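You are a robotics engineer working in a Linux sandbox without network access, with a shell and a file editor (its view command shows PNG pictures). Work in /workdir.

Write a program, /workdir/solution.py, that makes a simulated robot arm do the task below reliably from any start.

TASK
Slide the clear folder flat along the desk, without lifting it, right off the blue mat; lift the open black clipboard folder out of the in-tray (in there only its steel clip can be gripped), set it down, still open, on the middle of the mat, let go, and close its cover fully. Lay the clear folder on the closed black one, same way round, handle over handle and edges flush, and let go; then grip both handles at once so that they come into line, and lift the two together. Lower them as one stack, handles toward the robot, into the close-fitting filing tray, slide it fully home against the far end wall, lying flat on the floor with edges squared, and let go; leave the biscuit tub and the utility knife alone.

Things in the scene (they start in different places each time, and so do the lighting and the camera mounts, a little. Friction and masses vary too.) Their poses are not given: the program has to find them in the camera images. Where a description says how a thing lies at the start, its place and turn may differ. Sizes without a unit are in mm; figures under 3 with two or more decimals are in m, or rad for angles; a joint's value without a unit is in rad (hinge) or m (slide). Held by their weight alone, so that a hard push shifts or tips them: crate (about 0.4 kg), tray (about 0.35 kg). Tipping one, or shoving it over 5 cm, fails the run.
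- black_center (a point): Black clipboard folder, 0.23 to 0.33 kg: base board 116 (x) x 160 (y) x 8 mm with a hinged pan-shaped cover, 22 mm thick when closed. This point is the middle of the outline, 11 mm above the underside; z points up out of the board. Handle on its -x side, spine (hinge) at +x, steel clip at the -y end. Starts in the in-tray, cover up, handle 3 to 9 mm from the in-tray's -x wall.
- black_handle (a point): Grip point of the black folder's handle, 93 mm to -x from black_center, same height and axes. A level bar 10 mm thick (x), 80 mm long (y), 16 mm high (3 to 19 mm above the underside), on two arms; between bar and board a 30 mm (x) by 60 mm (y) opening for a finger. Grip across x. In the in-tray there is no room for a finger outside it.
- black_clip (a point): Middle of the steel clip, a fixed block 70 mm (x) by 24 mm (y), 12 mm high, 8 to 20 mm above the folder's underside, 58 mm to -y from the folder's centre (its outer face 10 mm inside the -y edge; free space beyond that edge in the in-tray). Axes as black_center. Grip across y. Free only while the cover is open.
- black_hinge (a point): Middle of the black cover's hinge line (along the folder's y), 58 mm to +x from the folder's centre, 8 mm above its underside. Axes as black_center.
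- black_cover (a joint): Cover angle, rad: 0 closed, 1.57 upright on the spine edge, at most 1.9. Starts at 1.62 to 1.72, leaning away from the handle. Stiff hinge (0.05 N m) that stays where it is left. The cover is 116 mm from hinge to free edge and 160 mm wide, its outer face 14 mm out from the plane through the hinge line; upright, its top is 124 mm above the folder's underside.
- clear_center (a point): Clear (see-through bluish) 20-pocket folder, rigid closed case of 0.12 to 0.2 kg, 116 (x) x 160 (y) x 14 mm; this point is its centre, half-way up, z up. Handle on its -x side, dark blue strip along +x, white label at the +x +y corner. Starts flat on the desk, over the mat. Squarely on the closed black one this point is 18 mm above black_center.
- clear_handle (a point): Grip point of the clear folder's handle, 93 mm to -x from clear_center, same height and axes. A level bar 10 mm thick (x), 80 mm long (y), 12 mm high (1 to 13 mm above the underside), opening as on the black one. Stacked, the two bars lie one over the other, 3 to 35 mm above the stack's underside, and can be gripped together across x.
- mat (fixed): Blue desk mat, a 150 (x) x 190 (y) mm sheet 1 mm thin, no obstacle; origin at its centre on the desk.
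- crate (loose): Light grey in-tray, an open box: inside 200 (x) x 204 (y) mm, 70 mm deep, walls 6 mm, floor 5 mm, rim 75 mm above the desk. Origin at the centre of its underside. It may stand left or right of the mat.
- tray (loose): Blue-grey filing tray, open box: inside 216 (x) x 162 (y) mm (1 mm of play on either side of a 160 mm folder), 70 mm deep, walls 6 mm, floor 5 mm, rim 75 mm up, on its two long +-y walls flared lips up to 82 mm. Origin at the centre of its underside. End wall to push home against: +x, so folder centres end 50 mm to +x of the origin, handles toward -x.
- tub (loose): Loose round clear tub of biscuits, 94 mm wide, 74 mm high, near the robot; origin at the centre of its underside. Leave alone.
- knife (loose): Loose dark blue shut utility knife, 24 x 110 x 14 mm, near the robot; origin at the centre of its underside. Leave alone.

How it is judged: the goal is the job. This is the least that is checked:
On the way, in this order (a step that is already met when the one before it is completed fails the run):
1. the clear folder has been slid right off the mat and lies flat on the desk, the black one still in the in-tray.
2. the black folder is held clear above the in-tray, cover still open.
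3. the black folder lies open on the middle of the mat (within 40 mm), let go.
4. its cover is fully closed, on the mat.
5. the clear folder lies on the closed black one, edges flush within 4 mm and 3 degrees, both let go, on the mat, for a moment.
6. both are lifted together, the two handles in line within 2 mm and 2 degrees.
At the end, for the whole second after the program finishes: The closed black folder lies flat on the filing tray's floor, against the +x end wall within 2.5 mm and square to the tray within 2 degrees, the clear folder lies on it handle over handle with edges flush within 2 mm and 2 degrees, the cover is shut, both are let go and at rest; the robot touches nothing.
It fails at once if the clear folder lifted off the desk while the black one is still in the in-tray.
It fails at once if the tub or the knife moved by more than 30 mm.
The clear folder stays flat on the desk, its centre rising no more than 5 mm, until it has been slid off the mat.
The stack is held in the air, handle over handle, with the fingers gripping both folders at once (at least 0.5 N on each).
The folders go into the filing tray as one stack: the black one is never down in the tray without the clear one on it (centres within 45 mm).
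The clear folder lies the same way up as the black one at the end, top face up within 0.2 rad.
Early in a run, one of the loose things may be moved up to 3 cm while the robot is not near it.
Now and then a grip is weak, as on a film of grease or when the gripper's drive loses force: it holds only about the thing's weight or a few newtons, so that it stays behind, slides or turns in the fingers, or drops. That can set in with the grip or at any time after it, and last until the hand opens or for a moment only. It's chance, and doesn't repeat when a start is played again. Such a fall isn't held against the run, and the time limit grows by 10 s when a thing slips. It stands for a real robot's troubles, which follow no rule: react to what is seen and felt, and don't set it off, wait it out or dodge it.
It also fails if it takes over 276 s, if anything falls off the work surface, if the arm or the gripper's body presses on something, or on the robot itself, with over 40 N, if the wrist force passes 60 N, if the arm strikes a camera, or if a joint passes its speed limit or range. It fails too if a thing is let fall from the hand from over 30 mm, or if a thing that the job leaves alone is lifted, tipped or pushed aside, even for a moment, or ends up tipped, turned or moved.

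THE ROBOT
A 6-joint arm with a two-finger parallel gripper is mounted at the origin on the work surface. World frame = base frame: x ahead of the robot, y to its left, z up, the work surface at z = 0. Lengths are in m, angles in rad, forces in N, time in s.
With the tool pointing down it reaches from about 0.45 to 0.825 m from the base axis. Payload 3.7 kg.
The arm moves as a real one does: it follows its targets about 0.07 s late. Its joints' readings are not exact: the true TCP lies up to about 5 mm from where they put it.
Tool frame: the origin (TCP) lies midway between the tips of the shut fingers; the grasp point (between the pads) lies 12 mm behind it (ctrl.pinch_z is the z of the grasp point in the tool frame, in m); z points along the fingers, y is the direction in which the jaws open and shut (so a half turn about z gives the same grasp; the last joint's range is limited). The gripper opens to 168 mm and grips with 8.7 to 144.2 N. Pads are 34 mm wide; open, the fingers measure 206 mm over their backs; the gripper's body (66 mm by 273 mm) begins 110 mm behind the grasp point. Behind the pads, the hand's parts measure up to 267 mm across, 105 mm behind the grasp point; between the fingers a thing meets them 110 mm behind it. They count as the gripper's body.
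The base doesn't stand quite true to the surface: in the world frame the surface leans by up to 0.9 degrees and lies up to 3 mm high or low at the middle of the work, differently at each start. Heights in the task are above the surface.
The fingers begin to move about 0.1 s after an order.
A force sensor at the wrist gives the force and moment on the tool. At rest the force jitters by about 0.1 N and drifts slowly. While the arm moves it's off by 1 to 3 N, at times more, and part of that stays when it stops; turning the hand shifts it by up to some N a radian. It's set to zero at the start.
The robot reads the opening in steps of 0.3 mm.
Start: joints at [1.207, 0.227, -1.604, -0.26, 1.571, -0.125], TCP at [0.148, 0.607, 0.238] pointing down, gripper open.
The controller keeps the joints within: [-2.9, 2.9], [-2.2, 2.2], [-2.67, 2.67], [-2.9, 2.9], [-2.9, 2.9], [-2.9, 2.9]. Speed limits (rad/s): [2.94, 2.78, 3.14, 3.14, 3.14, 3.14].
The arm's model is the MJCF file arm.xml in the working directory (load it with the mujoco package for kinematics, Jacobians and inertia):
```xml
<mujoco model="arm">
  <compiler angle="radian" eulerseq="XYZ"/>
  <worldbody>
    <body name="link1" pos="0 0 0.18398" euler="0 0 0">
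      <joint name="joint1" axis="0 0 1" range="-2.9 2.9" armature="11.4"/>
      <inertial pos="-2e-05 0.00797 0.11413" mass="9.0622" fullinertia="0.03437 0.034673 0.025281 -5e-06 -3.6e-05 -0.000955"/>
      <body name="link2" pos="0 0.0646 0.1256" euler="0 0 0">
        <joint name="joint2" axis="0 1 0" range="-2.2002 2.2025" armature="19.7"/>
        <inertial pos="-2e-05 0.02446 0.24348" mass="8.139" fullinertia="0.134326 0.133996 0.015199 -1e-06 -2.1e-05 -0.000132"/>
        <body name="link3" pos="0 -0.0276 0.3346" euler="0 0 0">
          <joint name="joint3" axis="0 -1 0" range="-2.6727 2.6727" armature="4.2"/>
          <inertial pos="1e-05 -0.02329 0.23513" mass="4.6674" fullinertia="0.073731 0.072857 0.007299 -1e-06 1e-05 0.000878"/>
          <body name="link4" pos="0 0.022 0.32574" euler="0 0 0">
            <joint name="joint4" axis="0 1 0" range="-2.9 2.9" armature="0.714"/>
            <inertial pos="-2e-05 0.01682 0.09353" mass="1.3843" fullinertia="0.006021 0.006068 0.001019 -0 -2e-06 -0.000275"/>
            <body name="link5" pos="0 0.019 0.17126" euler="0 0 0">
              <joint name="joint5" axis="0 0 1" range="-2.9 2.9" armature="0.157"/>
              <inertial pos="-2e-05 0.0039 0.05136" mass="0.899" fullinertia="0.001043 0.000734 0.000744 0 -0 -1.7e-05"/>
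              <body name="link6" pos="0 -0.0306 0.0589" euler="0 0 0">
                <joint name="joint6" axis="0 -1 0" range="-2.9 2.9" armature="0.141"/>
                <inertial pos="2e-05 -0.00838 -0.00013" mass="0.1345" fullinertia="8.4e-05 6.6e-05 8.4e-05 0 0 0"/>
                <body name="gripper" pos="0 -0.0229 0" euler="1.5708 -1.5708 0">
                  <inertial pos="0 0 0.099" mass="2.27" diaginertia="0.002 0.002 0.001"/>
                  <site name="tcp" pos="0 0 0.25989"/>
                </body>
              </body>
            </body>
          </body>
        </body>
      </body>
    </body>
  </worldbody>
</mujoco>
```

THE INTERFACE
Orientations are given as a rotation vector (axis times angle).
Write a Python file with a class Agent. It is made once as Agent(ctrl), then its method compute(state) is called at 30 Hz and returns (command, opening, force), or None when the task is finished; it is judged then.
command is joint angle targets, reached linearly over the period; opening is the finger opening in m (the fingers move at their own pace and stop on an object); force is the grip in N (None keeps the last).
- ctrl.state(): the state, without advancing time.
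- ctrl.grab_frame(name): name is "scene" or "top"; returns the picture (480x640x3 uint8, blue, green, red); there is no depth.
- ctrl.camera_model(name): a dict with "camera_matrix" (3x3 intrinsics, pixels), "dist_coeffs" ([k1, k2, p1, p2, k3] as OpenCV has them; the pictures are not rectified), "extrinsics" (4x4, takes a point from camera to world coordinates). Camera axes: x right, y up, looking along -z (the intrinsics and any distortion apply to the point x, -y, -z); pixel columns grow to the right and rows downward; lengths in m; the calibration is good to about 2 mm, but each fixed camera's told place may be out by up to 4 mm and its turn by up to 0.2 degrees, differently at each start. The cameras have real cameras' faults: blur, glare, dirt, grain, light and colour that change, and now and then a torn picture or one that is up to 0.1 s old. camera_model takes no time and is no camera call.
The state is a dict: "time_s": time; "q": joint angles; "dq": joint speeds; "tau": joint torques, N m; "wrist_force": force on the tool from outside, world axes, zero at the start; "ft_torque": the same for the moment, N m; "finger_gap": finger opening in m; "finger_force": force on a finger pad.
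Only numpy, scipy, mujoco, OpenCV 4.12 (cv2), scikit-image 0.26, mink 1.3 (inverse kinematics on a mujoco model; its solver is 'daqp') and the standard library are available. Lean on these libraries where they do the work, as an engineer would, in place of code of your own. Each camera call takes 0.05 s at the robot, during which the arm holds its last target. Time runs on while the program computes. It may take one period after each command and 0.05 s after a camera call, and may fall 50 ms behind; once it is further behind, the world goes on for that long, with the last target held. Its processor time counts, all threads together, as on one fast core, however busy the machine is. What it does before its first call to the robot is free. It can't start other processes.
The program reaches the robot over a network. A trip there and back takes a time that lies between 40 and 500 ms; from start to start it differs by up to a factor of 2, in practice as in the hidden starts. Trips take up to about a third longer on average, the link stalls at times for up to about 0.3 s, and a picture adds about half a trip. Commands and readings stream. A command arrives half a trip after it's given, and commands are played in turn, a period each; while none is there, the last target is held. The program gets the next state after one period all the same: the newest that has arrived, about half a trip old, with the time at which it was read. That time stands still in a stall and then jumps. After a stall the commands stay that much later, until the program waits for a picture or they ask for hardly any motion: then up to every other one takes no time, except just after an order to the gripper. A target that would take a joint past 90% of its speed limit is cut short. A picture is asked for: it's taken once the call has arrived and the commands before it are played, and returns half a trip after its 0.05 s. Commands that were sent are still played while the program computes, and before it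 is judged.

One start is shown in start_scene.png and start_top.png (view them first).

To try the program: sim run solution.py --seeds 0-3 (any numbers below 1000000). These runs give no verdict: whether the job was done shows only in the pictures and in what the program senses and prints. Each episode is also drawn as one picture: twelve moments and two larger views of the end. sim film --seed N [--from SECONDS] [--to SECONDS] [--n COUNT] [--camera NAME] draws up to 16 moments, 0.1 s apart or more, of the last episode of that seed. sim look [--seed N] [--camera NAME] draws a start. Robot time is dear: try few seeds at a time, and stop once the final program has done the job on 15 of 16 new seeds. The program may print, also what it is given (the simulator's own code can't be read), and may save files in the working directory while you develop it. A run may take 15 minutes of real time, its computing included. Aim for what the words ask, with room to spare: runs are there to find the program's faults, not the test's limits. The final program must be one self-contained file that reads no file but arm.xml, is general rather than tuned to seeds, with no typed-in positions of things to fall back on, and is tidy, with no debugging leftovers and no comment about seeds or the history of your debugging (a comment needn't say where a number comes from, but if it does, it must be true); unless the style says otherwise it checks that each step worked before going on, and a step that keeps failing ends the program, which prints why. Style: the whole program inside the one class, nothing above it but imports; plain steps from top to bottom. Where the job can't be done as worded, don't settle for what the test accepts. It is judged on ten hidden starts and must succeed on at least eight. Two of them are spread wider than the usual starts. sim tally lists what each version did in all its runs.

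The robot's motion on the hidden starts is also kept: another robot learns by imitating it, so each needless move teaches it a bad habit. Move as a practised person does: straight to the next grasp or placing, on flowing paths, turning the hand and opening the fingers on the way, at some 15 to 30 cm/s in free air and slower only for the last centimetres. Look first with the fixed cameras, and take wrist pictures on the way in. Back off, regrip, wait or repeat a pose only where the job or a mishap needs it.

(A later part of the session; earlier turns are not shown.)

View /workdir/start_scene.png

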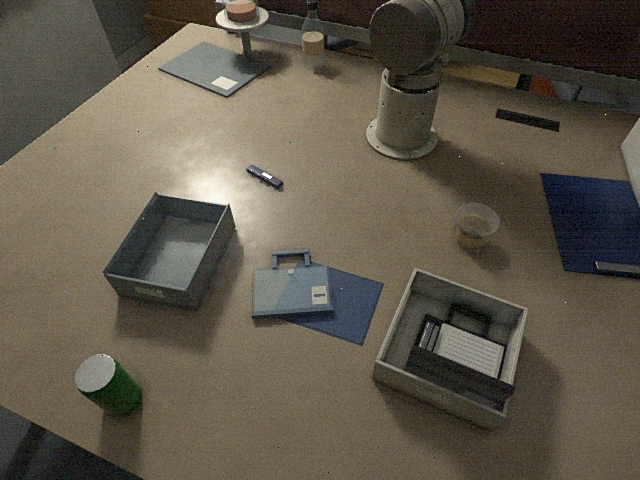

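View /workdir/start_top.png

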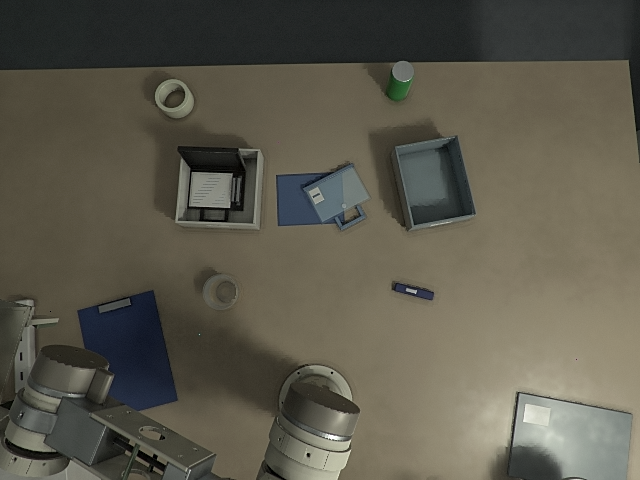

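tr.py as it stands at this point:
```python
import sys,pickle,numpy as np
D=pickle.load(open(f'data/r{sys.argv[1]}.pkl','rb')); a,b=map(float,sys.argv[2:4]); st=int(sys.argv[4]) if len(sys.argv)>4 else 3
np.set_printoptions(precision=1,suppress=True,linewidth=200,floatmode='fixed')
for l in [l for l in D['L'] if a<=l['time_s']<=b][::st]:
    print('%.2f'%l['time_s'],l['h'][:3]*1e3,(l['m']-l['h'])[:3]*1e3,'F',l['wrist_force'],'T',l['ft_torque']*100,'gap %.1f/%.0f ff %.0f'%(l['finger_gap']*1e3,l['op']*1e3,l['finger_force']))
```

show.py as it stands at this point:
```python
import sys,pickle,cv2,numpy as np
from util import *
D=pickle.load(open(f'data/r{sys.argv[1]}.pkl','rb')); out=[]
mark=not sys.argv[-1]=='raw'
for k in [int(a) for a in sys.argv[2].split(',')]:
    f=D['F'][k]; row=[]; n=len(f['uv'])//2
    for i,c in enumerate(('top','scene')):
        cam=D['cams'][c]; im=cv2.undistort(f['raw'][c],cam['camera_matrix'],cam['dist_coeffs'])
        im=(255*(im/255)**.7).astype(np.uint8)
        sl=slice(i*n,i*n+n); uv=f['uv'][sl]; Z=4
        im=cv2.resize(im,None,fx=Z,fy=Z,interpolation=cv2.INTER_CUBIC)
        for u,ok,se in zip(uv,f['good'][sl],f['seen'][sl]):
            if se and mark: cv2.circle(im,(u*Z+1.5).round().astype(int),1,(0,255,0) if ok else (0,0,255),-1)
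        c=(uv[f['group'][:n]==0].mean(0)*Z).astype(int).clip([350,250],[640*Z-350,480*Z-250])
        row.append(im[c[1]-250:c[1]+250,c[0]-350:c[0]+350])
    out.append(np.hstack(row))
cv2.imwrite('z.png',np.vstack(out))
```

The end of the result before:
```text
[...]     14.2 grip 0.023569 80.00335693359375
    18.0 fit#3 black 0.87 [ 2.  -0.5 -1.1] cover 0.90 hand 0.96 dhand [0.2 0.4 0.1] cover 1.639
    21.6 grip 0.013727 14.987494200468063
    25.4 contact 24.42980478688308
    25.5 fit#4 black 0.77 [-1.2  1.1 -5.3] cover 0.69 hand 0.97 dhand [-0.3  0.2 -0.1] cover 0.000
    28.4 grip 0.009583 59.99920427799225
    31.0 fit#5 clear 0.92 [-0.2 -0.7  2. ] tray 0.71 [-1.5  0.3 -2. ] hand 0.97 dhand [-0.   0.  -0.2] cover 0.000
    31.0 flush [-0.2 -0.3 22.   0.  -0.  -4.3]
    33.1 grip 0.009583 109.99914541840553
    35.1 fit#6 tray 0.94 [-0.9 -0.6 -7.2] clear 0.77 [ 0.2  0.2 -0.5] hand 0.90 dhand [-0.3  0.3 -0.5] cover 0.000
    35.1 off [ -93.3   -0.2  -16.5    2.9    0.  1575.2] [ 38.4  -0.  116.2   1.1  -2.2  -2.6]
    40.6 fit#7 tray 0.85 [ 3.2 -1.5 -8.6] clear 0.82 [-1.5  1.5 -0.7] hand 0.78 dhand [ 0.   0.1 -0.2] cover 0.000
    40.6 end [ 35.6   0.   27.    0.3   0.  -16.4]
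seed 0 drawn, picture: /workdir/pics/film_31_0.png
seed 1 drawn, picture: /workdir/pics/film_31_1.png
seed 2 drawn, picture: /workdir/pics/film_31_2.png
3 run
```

```bash
cd /workdir; python tr.py 0 33.5 40 4; python tr.py 2 35 40 4; python tr.py 2 21.5 25.6 4; python show.py 2 4,6,7;cp z.png z0.png; python show.py 1 1,5,6,7
```

View /workdir/z0.png

View /workdir/z.png

```text
33.53 [ 480.9 -179.7  108.5] [-16.6  97.9   2.2] F [-0.8 -8.2 -4.2] T [-34.1  46.4  -7.1] gap 9.6/0 ff 110
33.67 [ 486.8 -216.6  107.8] [-16.9  97.6   1.6] F [ 0.3 -7.6 -3.6] T [-31.7  41.2  -6.4] gap 9.6/0 ff 110
33.80 [ 492.7 -253.4  107.1] [-16.5  97.6   1.9] F [ 1.1 -8.1 -3.8] T [-29.3  42.5  -6.5] gap 9.6/0 ff 110
33.93 [ 498.2 -287.5  105.8] [-15.8  94.8   2.8] F [ 0.6 -7.9 -4.0] T [-30.4  40.8  -6.5] gap 9.6/0 ff 110
34.07 [ 501.5 -308.6  102.9] [-13.2  79.0   5.0] F [ 0.1 -7.6 -4.8] T [-29.8  41.1  -6.2] gap 9.6/0 ff 110
34.20 [ 502.4 -314.0  100.4] [-8.2 47.9  6.6] F [ 0.1 -8.5 -5.0] T [-39.2  38.4  -8.0] gap 9.6/0 ff 110
34.33 [ 502.4 -314.2   99.9] [-3.6 16.8  4.8] F [ 0.4 -9.9 -4.6] T [-70.6  32.9 -11.0] gap 9.6/0 ff 110
34.46 [ 502.1 -313.5   99.0] [-2.1  2.4  0.5] F [ 0.3 -9.9 -5.0] T [-69.1  35.4 -10.5] gap 9.6/0 ff 110
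35.17 [ 502.1 -313.7   98.5] [0.3 0.6 0.9] F [-0.1 -7.5 -4.6] T [-29.8  41.4  -6.7] gap 9.6/0 ff 110
35.31 [ 502.2 -314.8   96.0] [0.0 1.4 3.0] F [-0.5 -7.3 -4.2] T [-29.1  41.9  -6.4] gap 9.6/0 ff 110
35.44 [ 502.4 -316.2   91.9] [0.2 1.8 6.2] F [-0.4 -7.5 -4.2] T [-26.9  41.1  -6.3] gap 9.6/0 ff 110
35.58 [ 502.4 -316.9   87.6] [0.7 0.7 7.3] F [ 0.4 -8.0 -3.9] T [-32.6  37.6  -7.4] gap 9.6/0 ff 110
35.71 [ 502.4 -317.0   83.5] [ 0.2 -0.1  5.8] F [-0.5 -7.4 -4.8] T [-31.7  43.6  -7.4] gap 9.6/0 ff 110
35.84 [ 502.4 -317.0   79.5] [0.1 0.0 5.4] F [-0.3 -5.8 -3.6] T [-5.9 36.2  1.2] gap 9.6/0 ff 110
35.98 [ 502.4 -317.0   75.5] [ 0.3 -0.2  6.0] F [-1.4 -6.0  0.4] T [-25.4  34.3  -2.9] gap 9.6/0 ff 110
36.11 [ 502.4 -317.0   71.5] [ 1.6 -1.4  7.9] F [-3.3 -4.6 13.2] T [-78.3  27.2  -6.9] gap 9.6/0 ff 110
36.24 [ 502.4 -317.0   67.5] [ 0.1 -0.1  6.0] F [-1.1 -7.3 -6.3] T [-26.4  59.0  -5.9] gap 9.6/0 ff 110
36.38 [ 502.4 -317.0   63.5] [-0.4  0.3  5.0] F [-0.4 -7.5 -4.7] T [-29.6  42.0  -7.2] gap 9.6/0 ff 110
36.50 [ 502.4 -317.0   59.5] [-0.2  0.0  5.8] F [-0.0 -7.4 -4.5] T [-29.3  42.2  -6.5] gap 9.6/0 ff 110
36.64 [ 502.4 -317.0   55.5] [-0.1 -0.2  6.1] F [-0.1 -7.6 -4.7] T [-29.9  41.9  -6.5] gap 9.6/0 ff 110
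36.77 [ 502.4 -317.0   50.6] [-0.1 -0.2  6.8] F [-0.3 -7.0 -4.2] T [-30.4  41.8  -6.2] gap 9.6/0 ff 110
36.91 [ 502.4 -317.0   43.9] [ 0.0 -0.1  9.3] F [ 0.2 -7.4 -4.6] T [-29.3  40.5  -6.8] gap 9.6/0 ff 110
37.04 [ 502.4 -317.0   36.1] [ 0.2 -0.2 11.7] F [ 0.1 -8.1 -4.2] T [-30.0  41.1  -6.5] gap 9.6/0 ff 110
37.17 [ 502.4 -317.1   28.2] [ 0.1 -0.1 11.9] F [-0.3 -7.7 -4.1] T [-30.1  41.2  -6.5] gap 9.6/0 ff 110
37.31 [ 502.4 -317.1   21.4] [-0.2  0.2 10.1] F [ 0.1 -7.8 -4.6] T [-29.8  42.2  -6.5] gap 9.6/0 ff 110
37.43 [ 502.4 -317.1   16.8] [-0.3  0.2  7.5] F [ 0.0 -7.6 -4.8] T [-29.9  41.2  -6.6] gap 9.6/0 ff 110
37.58 [ 502.9 -317.0   13.8] [-0.7  0.2  4.4] F [-0.2 -7.6 -5.0] T [-29.9  42.4  -6.3] gap 9.6/0 ff 110
37.71 [ 504.6 -316.9   12.2] [-2.2 -0.1  2.6] F [-0.1 -7.6 -4.3] T [-31.9  40.3  -7.1] gap 9.6/0 ff 110
37.84 [ 507.7 -316.6   11.9] [-4.7  0.0  0.5] F [-1.4 -8.0 -2.1] T [-25.0  30.2  -9.9] gap 9.6/0 ff 110
37.98 [ 511.0 -316.3   11.9] [-4.7 -0.7  0.5] F [-0.4 -7.8 -1.5] T [-10.4  24.8  -3.4] gap 9.6/0 ff 110
38.11 [ 514.2 -316.1   11.9] [-4.5 -0.6  0.4] F [-1.1 -7.7 -0.2] T [ 0.7 33.1 -1.6] gap 9.6/0 ff 110
38.24 [ 516.5 -315.9   11.9] [-3.5 -0.5  0.3] F [-1.2 -7.9  0.8] T [ 7.8 36.0 -0.2] gap 9.6/0 ff 110
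38.38 [ 517.3 -315.8   11.9] [-1.4 -0.3  0.3] F [-1.2 -7.8  2.4] T [17.3 41.3  1.3] gap 9.6/0 ff 110
38.51 [ 517.4 -315.8   11.9] [ 0.1 -0.2  0.3] F [-1.5 -7.6  3.7] T [18.0 45.5 -0.0] gap 9.6/0 ff 110
38.64 [ 517.4 -315.8   11.9] [ 0.2 -0.2  0.3] F [-1.2 -7.5  4.0] T [13.6 36.4  0.4] gap 9.6/22 ff 110
38.77 [ 517.4 -315.8   11.9] [ 0.2 -0.2  0.3] F [-0.8 -7.6  4.4] T [12.1 24.4 -1.4] gap 9.6/22 ff 110
38.90 [ 517.4 -315.8   12.5] [ 0.1  0.0 -0.6] F [-0.2 -7.5 -0.0] T [-28.1   1.5  -7.4] gap 19.9/22 ff 0
39.04 [ 517.4 -315.8   19.8] [-0.0  0.0 -7.9] F [-0.0 -7.3 -0.0] T [-28.2  -0.8  -6.9] gap 22.0/22 ff 0
39.17 [ 517.4 -315.8   39.2] [ -1.1   0.9 -26.9] F [-0.5 -7.1 -1.7] T [-28.7  -1.1  -6.9] gap 22.0/22 ff 0
39.31 [ 517.4 -315.8   65.3] [ -1.9   1.8 -40.8] F [-0.6 -7.1 -2.4] T [-27.2   0.5  -7.0] gap 22.0/22 ff 0
39.44 [ 517.4 -315.8   91.9] [ -0.7   1.1 -41.5] F [-1.1 -7.3  0.3] T [-28.5  -0.3  -7.4] gap 22.0/22 ff 0
39.58 [ 517.4 -315.8  115.2] [  0.4   0.6 -35.7] F [-0.4 -7.3 -0.1] T [-27.8  -0.9  -6.4] gap 22.0/22 ff 0
39.71 [ 517.4 -315.8  127.6] [  0.7   0.4 -21.6] F [ 0.7 -7.9  0.3] T [-26.4   1.5  -7.7] gap 22.0/22 ff 0
39.84 [ 517.4 -315.8  130.0] [ 1.4 -0.2 -3.8] F [-0.4 -7.6  1.9] T [-26.2   1.7  -7.0] gap 22.0/22 ff 0
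39.98 [ 517.4 -315.8  130.0] [ 1.1 -0.2  2.0] F [ 0.0 -7.5  0.9] T [-28.6  -1.6  -6.5] gap 22.0/22 ff 0
35.01 [ 509.2 -211.7  100.0] [-2.5  4.2  1.2] F [-0.4 -2.6 -5.2] T [-35.7  34.7  -4.6] gap 9.6/0 ff 110
35.73 [ 508.9 -211.4   99.4] [0.3 0.4 0.6] F [ 0.1 -0.0 -4.0] T [ 5.9 34.0  0.6] gap 9.6/0 ff 110
35.86 [ 508.9 -211.4   97.9] [0.1 0.2 1.7] F [ 0.1  0.1 -3.6] T [ 6.3 35.3  0.3] gap 9.6/0 ff 110
35.99 [ 508.9 -211.5   94.1] [ 0.4 -0.0  5.3] F [ 0.1  0.2 -3.5] T [ 7.7 37.4  0.7] gap 9.6/0 ff 110
36.12 [ 508.8 -211.6   89.5] [ 1.3 -0.5  8.7] F [ 0.3  0.1 -3.1] T [ 3.6 29.4  0.5] gap 9.6/0 ff 110
36.27 [ 508.8 -211.6   85.4] [ 0.5 -0.1  7.4] F [-0.6  0.2 -3.8] T [ 7.7 36.1  0.4] gap 9.6/0 ff 110
36.40 [ 508.8 -211.6   81.4] [-0.0  0.2  6.0] F [-0.0  1.3 -3.1] T [31.5 16.9 15.4] gap 9.6/0 ff 110
36.53 [ 508.8 -211.6   77.4] [0.1 0.0 6.3] F [ 0.4  1.0 -2.2] T [25.2 24.6  6.4] gap 9.6/0 ff 110
36.67 [ 508.8 -211.6   73.4] [ 0.5 -0.3  7.0] F [-1.7  2.8  6.5] T [-4.7 47.2 -2.0] gap 9.6/0 ff 110
36.79 [ 508.8 -211.6   69.4] [ 1.5 -1.4  8.7] F [ 2.4  0.1 -3.0] T [18.3 21.1  5.4] gap 9.6/0 ff 110
36.92 [ 508.8 -211.6   65.4] [-0.6 -0.2  6.3] F [-0.4  0.1 -4.3] T [ 9.4 40.9  1.1] gap 9.6/0 ff 110
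37.06 [ 508.8 -211.6   61.4] [-0.5 -0.3  6.3] F [ 0.5  0.5 -3.8] T [ 6.1 33.5  1.0] gap 9.6/0 ff 110
37.20 [ 508.8 -211.6   57.4] [-0.2 -0.3  6.4] F [-0.2 -0.3 -3.8] T [ 6.4 33.2 -1.9] gap 9.6/0 ff 110
37.33 [ 508.8 -211.6   53.0] [ 0.1 -0.4  7.3] F [-0.6 -0.7 -0.7] T [-2.1 41.7 -2.2] gap 9.6/0 ff 110
37.47 [ 508.8 -211.7   47.2] [ 0.2 -0.4  8.9] F [-0.8 -1.5 -0.2] T [-3.3 37.7 -1.2] gap 9.6/0 ff 110
37.59 [ 508.8 -211.7   39.7] [ 0.5 -0.3 12.2] F [-1.3 -1.6  2.3] T [ 9.8 43.2  2.9] gap 9.6/0 ff 110
37.59 [ 508.8 -211.7   31.7] [ 0.5 -0.3 20.2] F [-1.3 -1.6  2.3] T [ 9.8 43.2  2.9] gap 9.6/0 ff 110
37.86 [ 508.8 -211.7   24.3] [-1.1  0.8 17.1] F [-1.3 -0.4 -1.4] T [ 8.0 47.1  2.4] gap 9.6/0 ff 110
37.99 [ 508.8 -211.7   18.7] [ 0.9 -0.1 22.7] F [-0.8 -0.1  0.5] T [44.7 37.1  7.8] gap 9.6/0 ff 110
38.12 [ 508.9 -211.7   15.0] [ 1.3 -0.3 18.2] F [ 1.5 -0.8  3.0] T [  8.6 -34.8   9.6] gap 9.6/0 ff 109
38.26 [ 510.0 -211.9   12.8] [-1.4  0.6 10.6] F [ 0.0 -1.9  1.0] T [ -9.6 -13.3  -3.5] gap 9.6/0 ff 109
38.40 [ 512.6 -212.4   12.0] [-4.2  1.1  5.3] F [-0.1 -0.3  1.4] T [27.2  9.5 -1.6] gap 9.6/0 ff 109
38.53 [ 515.8 -213.0   12.0] [-7.1  1.6  2.4] F [-0.6  0.2  1.8] T [33.4 18.7 -1.6] gap 9.6/0 ff 109
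38.67 [ 519.0 -213.6   12.0] [-10.0   2.1   0.0] F [-2.8  0.4  1.5] T [38.0 60.0 -1.1] gap 9.6/0 ff 109
38.80 [ 521.9 -214.1   12.0] [-9.4  1.8 -0.1] F [-1.4  0.6 -1.2] T [55.1 26.9 10.0] gap 9.6/0 ff 109
38.93 [ 523.3 -214.3   12.0] [-7.3  1.4 -0.0] F [-1.3 -0.1 -0.9] T [57.2 29.5 10.8] gap 9.6/0 ff 109
39.07 [ 523.5 -214.4   12.0] [-4.3  0.8  0.0] F [-1.4  0.1 -1.0] T [56.8 28.5 11.2] gap 9.6/0 ff 109
39.20 [ 523.5 -214.4   12.0] [-1.5  0.3 -0.0] F [-1.3  0.2 -0.9] T [57.3 26.2 10.7] gap 9.6/22 ff 109
39.33 [ 523.5 -214.4   12.0] [-0.2  0.0 -0.1] F [-1.3 -0.0 -0.9] T [58.4 27.3 10.7] gap 9.6/22 ff 109
39.47 [ 523.5 -214.4   12.0] [-0.1 -0.0 -0.1] F [-1.3  0.2 -1.0] T [60.9 21.2 11.5] gap 9.6/22 ff 109
39.60 [ 523.5 -214.4   14.8] [ 0.1 -0.1 -2.8] F [-0.4 -0.3 -0.1] T [-3.1  2.7  0.2] gap 18.9/22 ff 0
39.73 [ 523.5 -214.4   28.2] [  0.1  -0.1 -16.1] F [-0.2 -0.2  0.1] T [-0.5  1.3 -0.0] gap 21.8/22 ff 0
39.87 [ 523.5 -214.4   52.0] [ -0.8   0.4 -39.6] F [ 0.1 -0.1 -1.4] T [-2.2 -0.7  0.8] gap 22.0/22 ff 0
39.99 [ 523.5 -214.4   78.7] [ -1.9   1.3 -58.2] F [-0.5  0.4 -2.3] T [-0.5  2.1 -0.4] gap 22.0/22 ff 0
21.50 [632.0   3.6 107.3] [-0.1 -0.0 -0.2] F [ 0.4  0.2 -0.3] T [ -1.0 -29.5   0.2] gap 15.5/0 ff 0
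21.63 [631.9   3.6 107.3] [ 0.0 -0.1 -0.2] F [-0.0  0.2 -1.6] T [ -2.2 -19.6   0.9] gap 13.7/0 ff 15
21.76 [629.8   3.4 107.5] [ 2.2  0.1 -0.3] F [-0.0  0.3 -1.7] T [ -2.6 -18.9   0.8] gap 13.7/0 ff 15
21.88 [622.4   2.8 107.8] [ 9.6  0.8 -0.6] F [-0.1  0.0 -1.6] T [ -1.7 -19.9   0.3] gap 13.7/0 ff 15
22.03 [611.1   1.8 107.6] [20.7  1.6 -0.3] F [ 1.6  0.3 -0.6] T [  6.2 -17.8  -3.8] gap 13.7/0 ff 15
22.17 [599.4   0.8 106.0] [29.1  2.4  1.3] F [ 1.6 -0.1  1.8] T [-1.3  3.0 -1.1] gap 13.7/0 ff 15
22.29 [588.0  -0.2 103.1] [31.3  2.7  5.7] F [ 0.8 -0.3 -0.7] T [-4.3 19.1  2.3] gap 13.7/0 ff 15
22.43 [579.0  -1.0 100.0] [28.6  2.3 11.2] F [-0.5 -0.3  0.3] T [ 3.2 78.8  2.1] gap 13.7/0 ff 15
22.56 [575.2  -1.3  98.5] [21.4  1.4 13.2] F [ 0.0 -0.1 -0.0] T [  1.3 113.6   2.8] gap 13.7/0 ff 15
22.69 [574.7  -1.4  98.2] [10.5  0.3  9.4] F [-1.0  0.3  0.3] T [ -1.9 127.9  -0.3] gap 13.7/0 ff 15
22.83 [574.7  -1.4  98.2] [ 0.4 -0.7 -1.3] F [-6.5 -0.2 15.1] T [-0.5 -6.3  2.5] gap 14.0/32 ff 15
22.96 [574.7  -1.4  98.2] [-1.3 -0.9 -3.7] F [-0.5  0.2  4.4] T [-9.5 25.2 -0.8] gap 14.5/32 ff 15
23.10 [574.6  -1.4  98.2] [-0.1 -1.0 -0.2] F [-1.0 -0.0 -1.4] T [-17.0 185.3   1.3] gap 13.7/32 ff 15
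23.23 [572.5  -1.6  97.1] [ 2.7 -0.6  2.8] F [-0.1  0.2  0.8] T [-13.0 135.1   1.2] gap 26.7/32 ff 0
23.37 [565.2  -2.2  93.5] [10.0  0.5  6.3] F [-0.3  0.4  0.9] T [-12.9 136.2   1.5] gap 31.9/32 ff 0
23.48 [553.9  -3.2  88.0] [20.3  1.8 10.7] F [0.3 0.2 0.9] T [-14.5 129.6   0.5] gap 32.1/32 ff 0
23.63 [542.4  -4.2  81.4] [24.4  3.3 11.2] F [0.3 0.3 1.8] T [ -9.0 111.4   3.2] gap 32.1/32 ff 0
23.77 [531.9  -5.1  73.4] [22.9  2.9 11.7] F [0.3 1.1 0.7] T [  0.0 115.7   7.9] gap 32.1/32 ff 0
23.90 [522.7  -5.9  64.0] [21.4  1.9 17.5] F [ 0.8 -0.0  1.7] T [-13.1  80.3   0.1] gap 32.1/32 ff 0
24.02 [514.9  -6.6  53.3] [19.3  1.8 22.9] F [-0.1 -0.3  0.5] T [-11.1  77.5   0.4] gap 32.1/32 ff 0
24.17 [509.1  -7.1  42.5] [15.0  1.4 24.4] F [-0.2  0.7  1.2] T [-9.1 73.8  0.4] gap 32.1/32 ff 0
24.29 [505.8  -7.4  34.6] [10.5  1.1 22.5] F [-1.0  0.4  1.0] T [-8.8 60.8  0.6] gap 32.1/32 ff 0
24.43 [504.3  -7.5  29.8] [ 5.6  0.7 16.2] F [-0.6 -0.1  0.7] T [-10.2  44.7  -0.1] gap 32.1/32 ff 0
24.56 [503.4  -7.6  26.3] [ 2.7  0.5 10.8] F [ 0.4 -0.7  0.6] T [-10.8  28.0  -0.6] gap 32.1/32 ff 0
24.69 [502.8  -7.7  24.3] [1.3 0.4 7.0] F [ 0.3 -0.4 -0.2] T [-7.9  5.7  0.5] gap 32.1/32 ff 0
24.82 [502.7  -7.7  23.8] [0.1 0.3 3.4] F [0.1 0.7 0.1] T [2.8 3.1 1.3] gap 32.1/32 ff 0
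24.95 [502.7  -7.7  23.8] [-0.1  0.1  1.0] F [0.3 0.8 0.1] T [-0.3  8.5  0.3] gap 32.1/32 ff 0
25.06 [502.7  -7.7  23.8] [ 0.5 -0.0  0.6] F [-1.8  0.5  7.6] T [ 2.1 33.6  1.8] gap 31.9/32 ff 4
25.23 [502.7  -7.7  23.6] [ 0.6 -0.0  0.8] F [-2.3  0.7  9.3] T [ 7.0 35.0  3.4] gap 31.9/32 ff 5
25.37 [502.7  -7.7  23.6] [ 0.6 -0.1  0.8] F [-2.2  0.6  9.8] T [ 6.8 33.3  3.9] gap 31.9/32 ff 5
```

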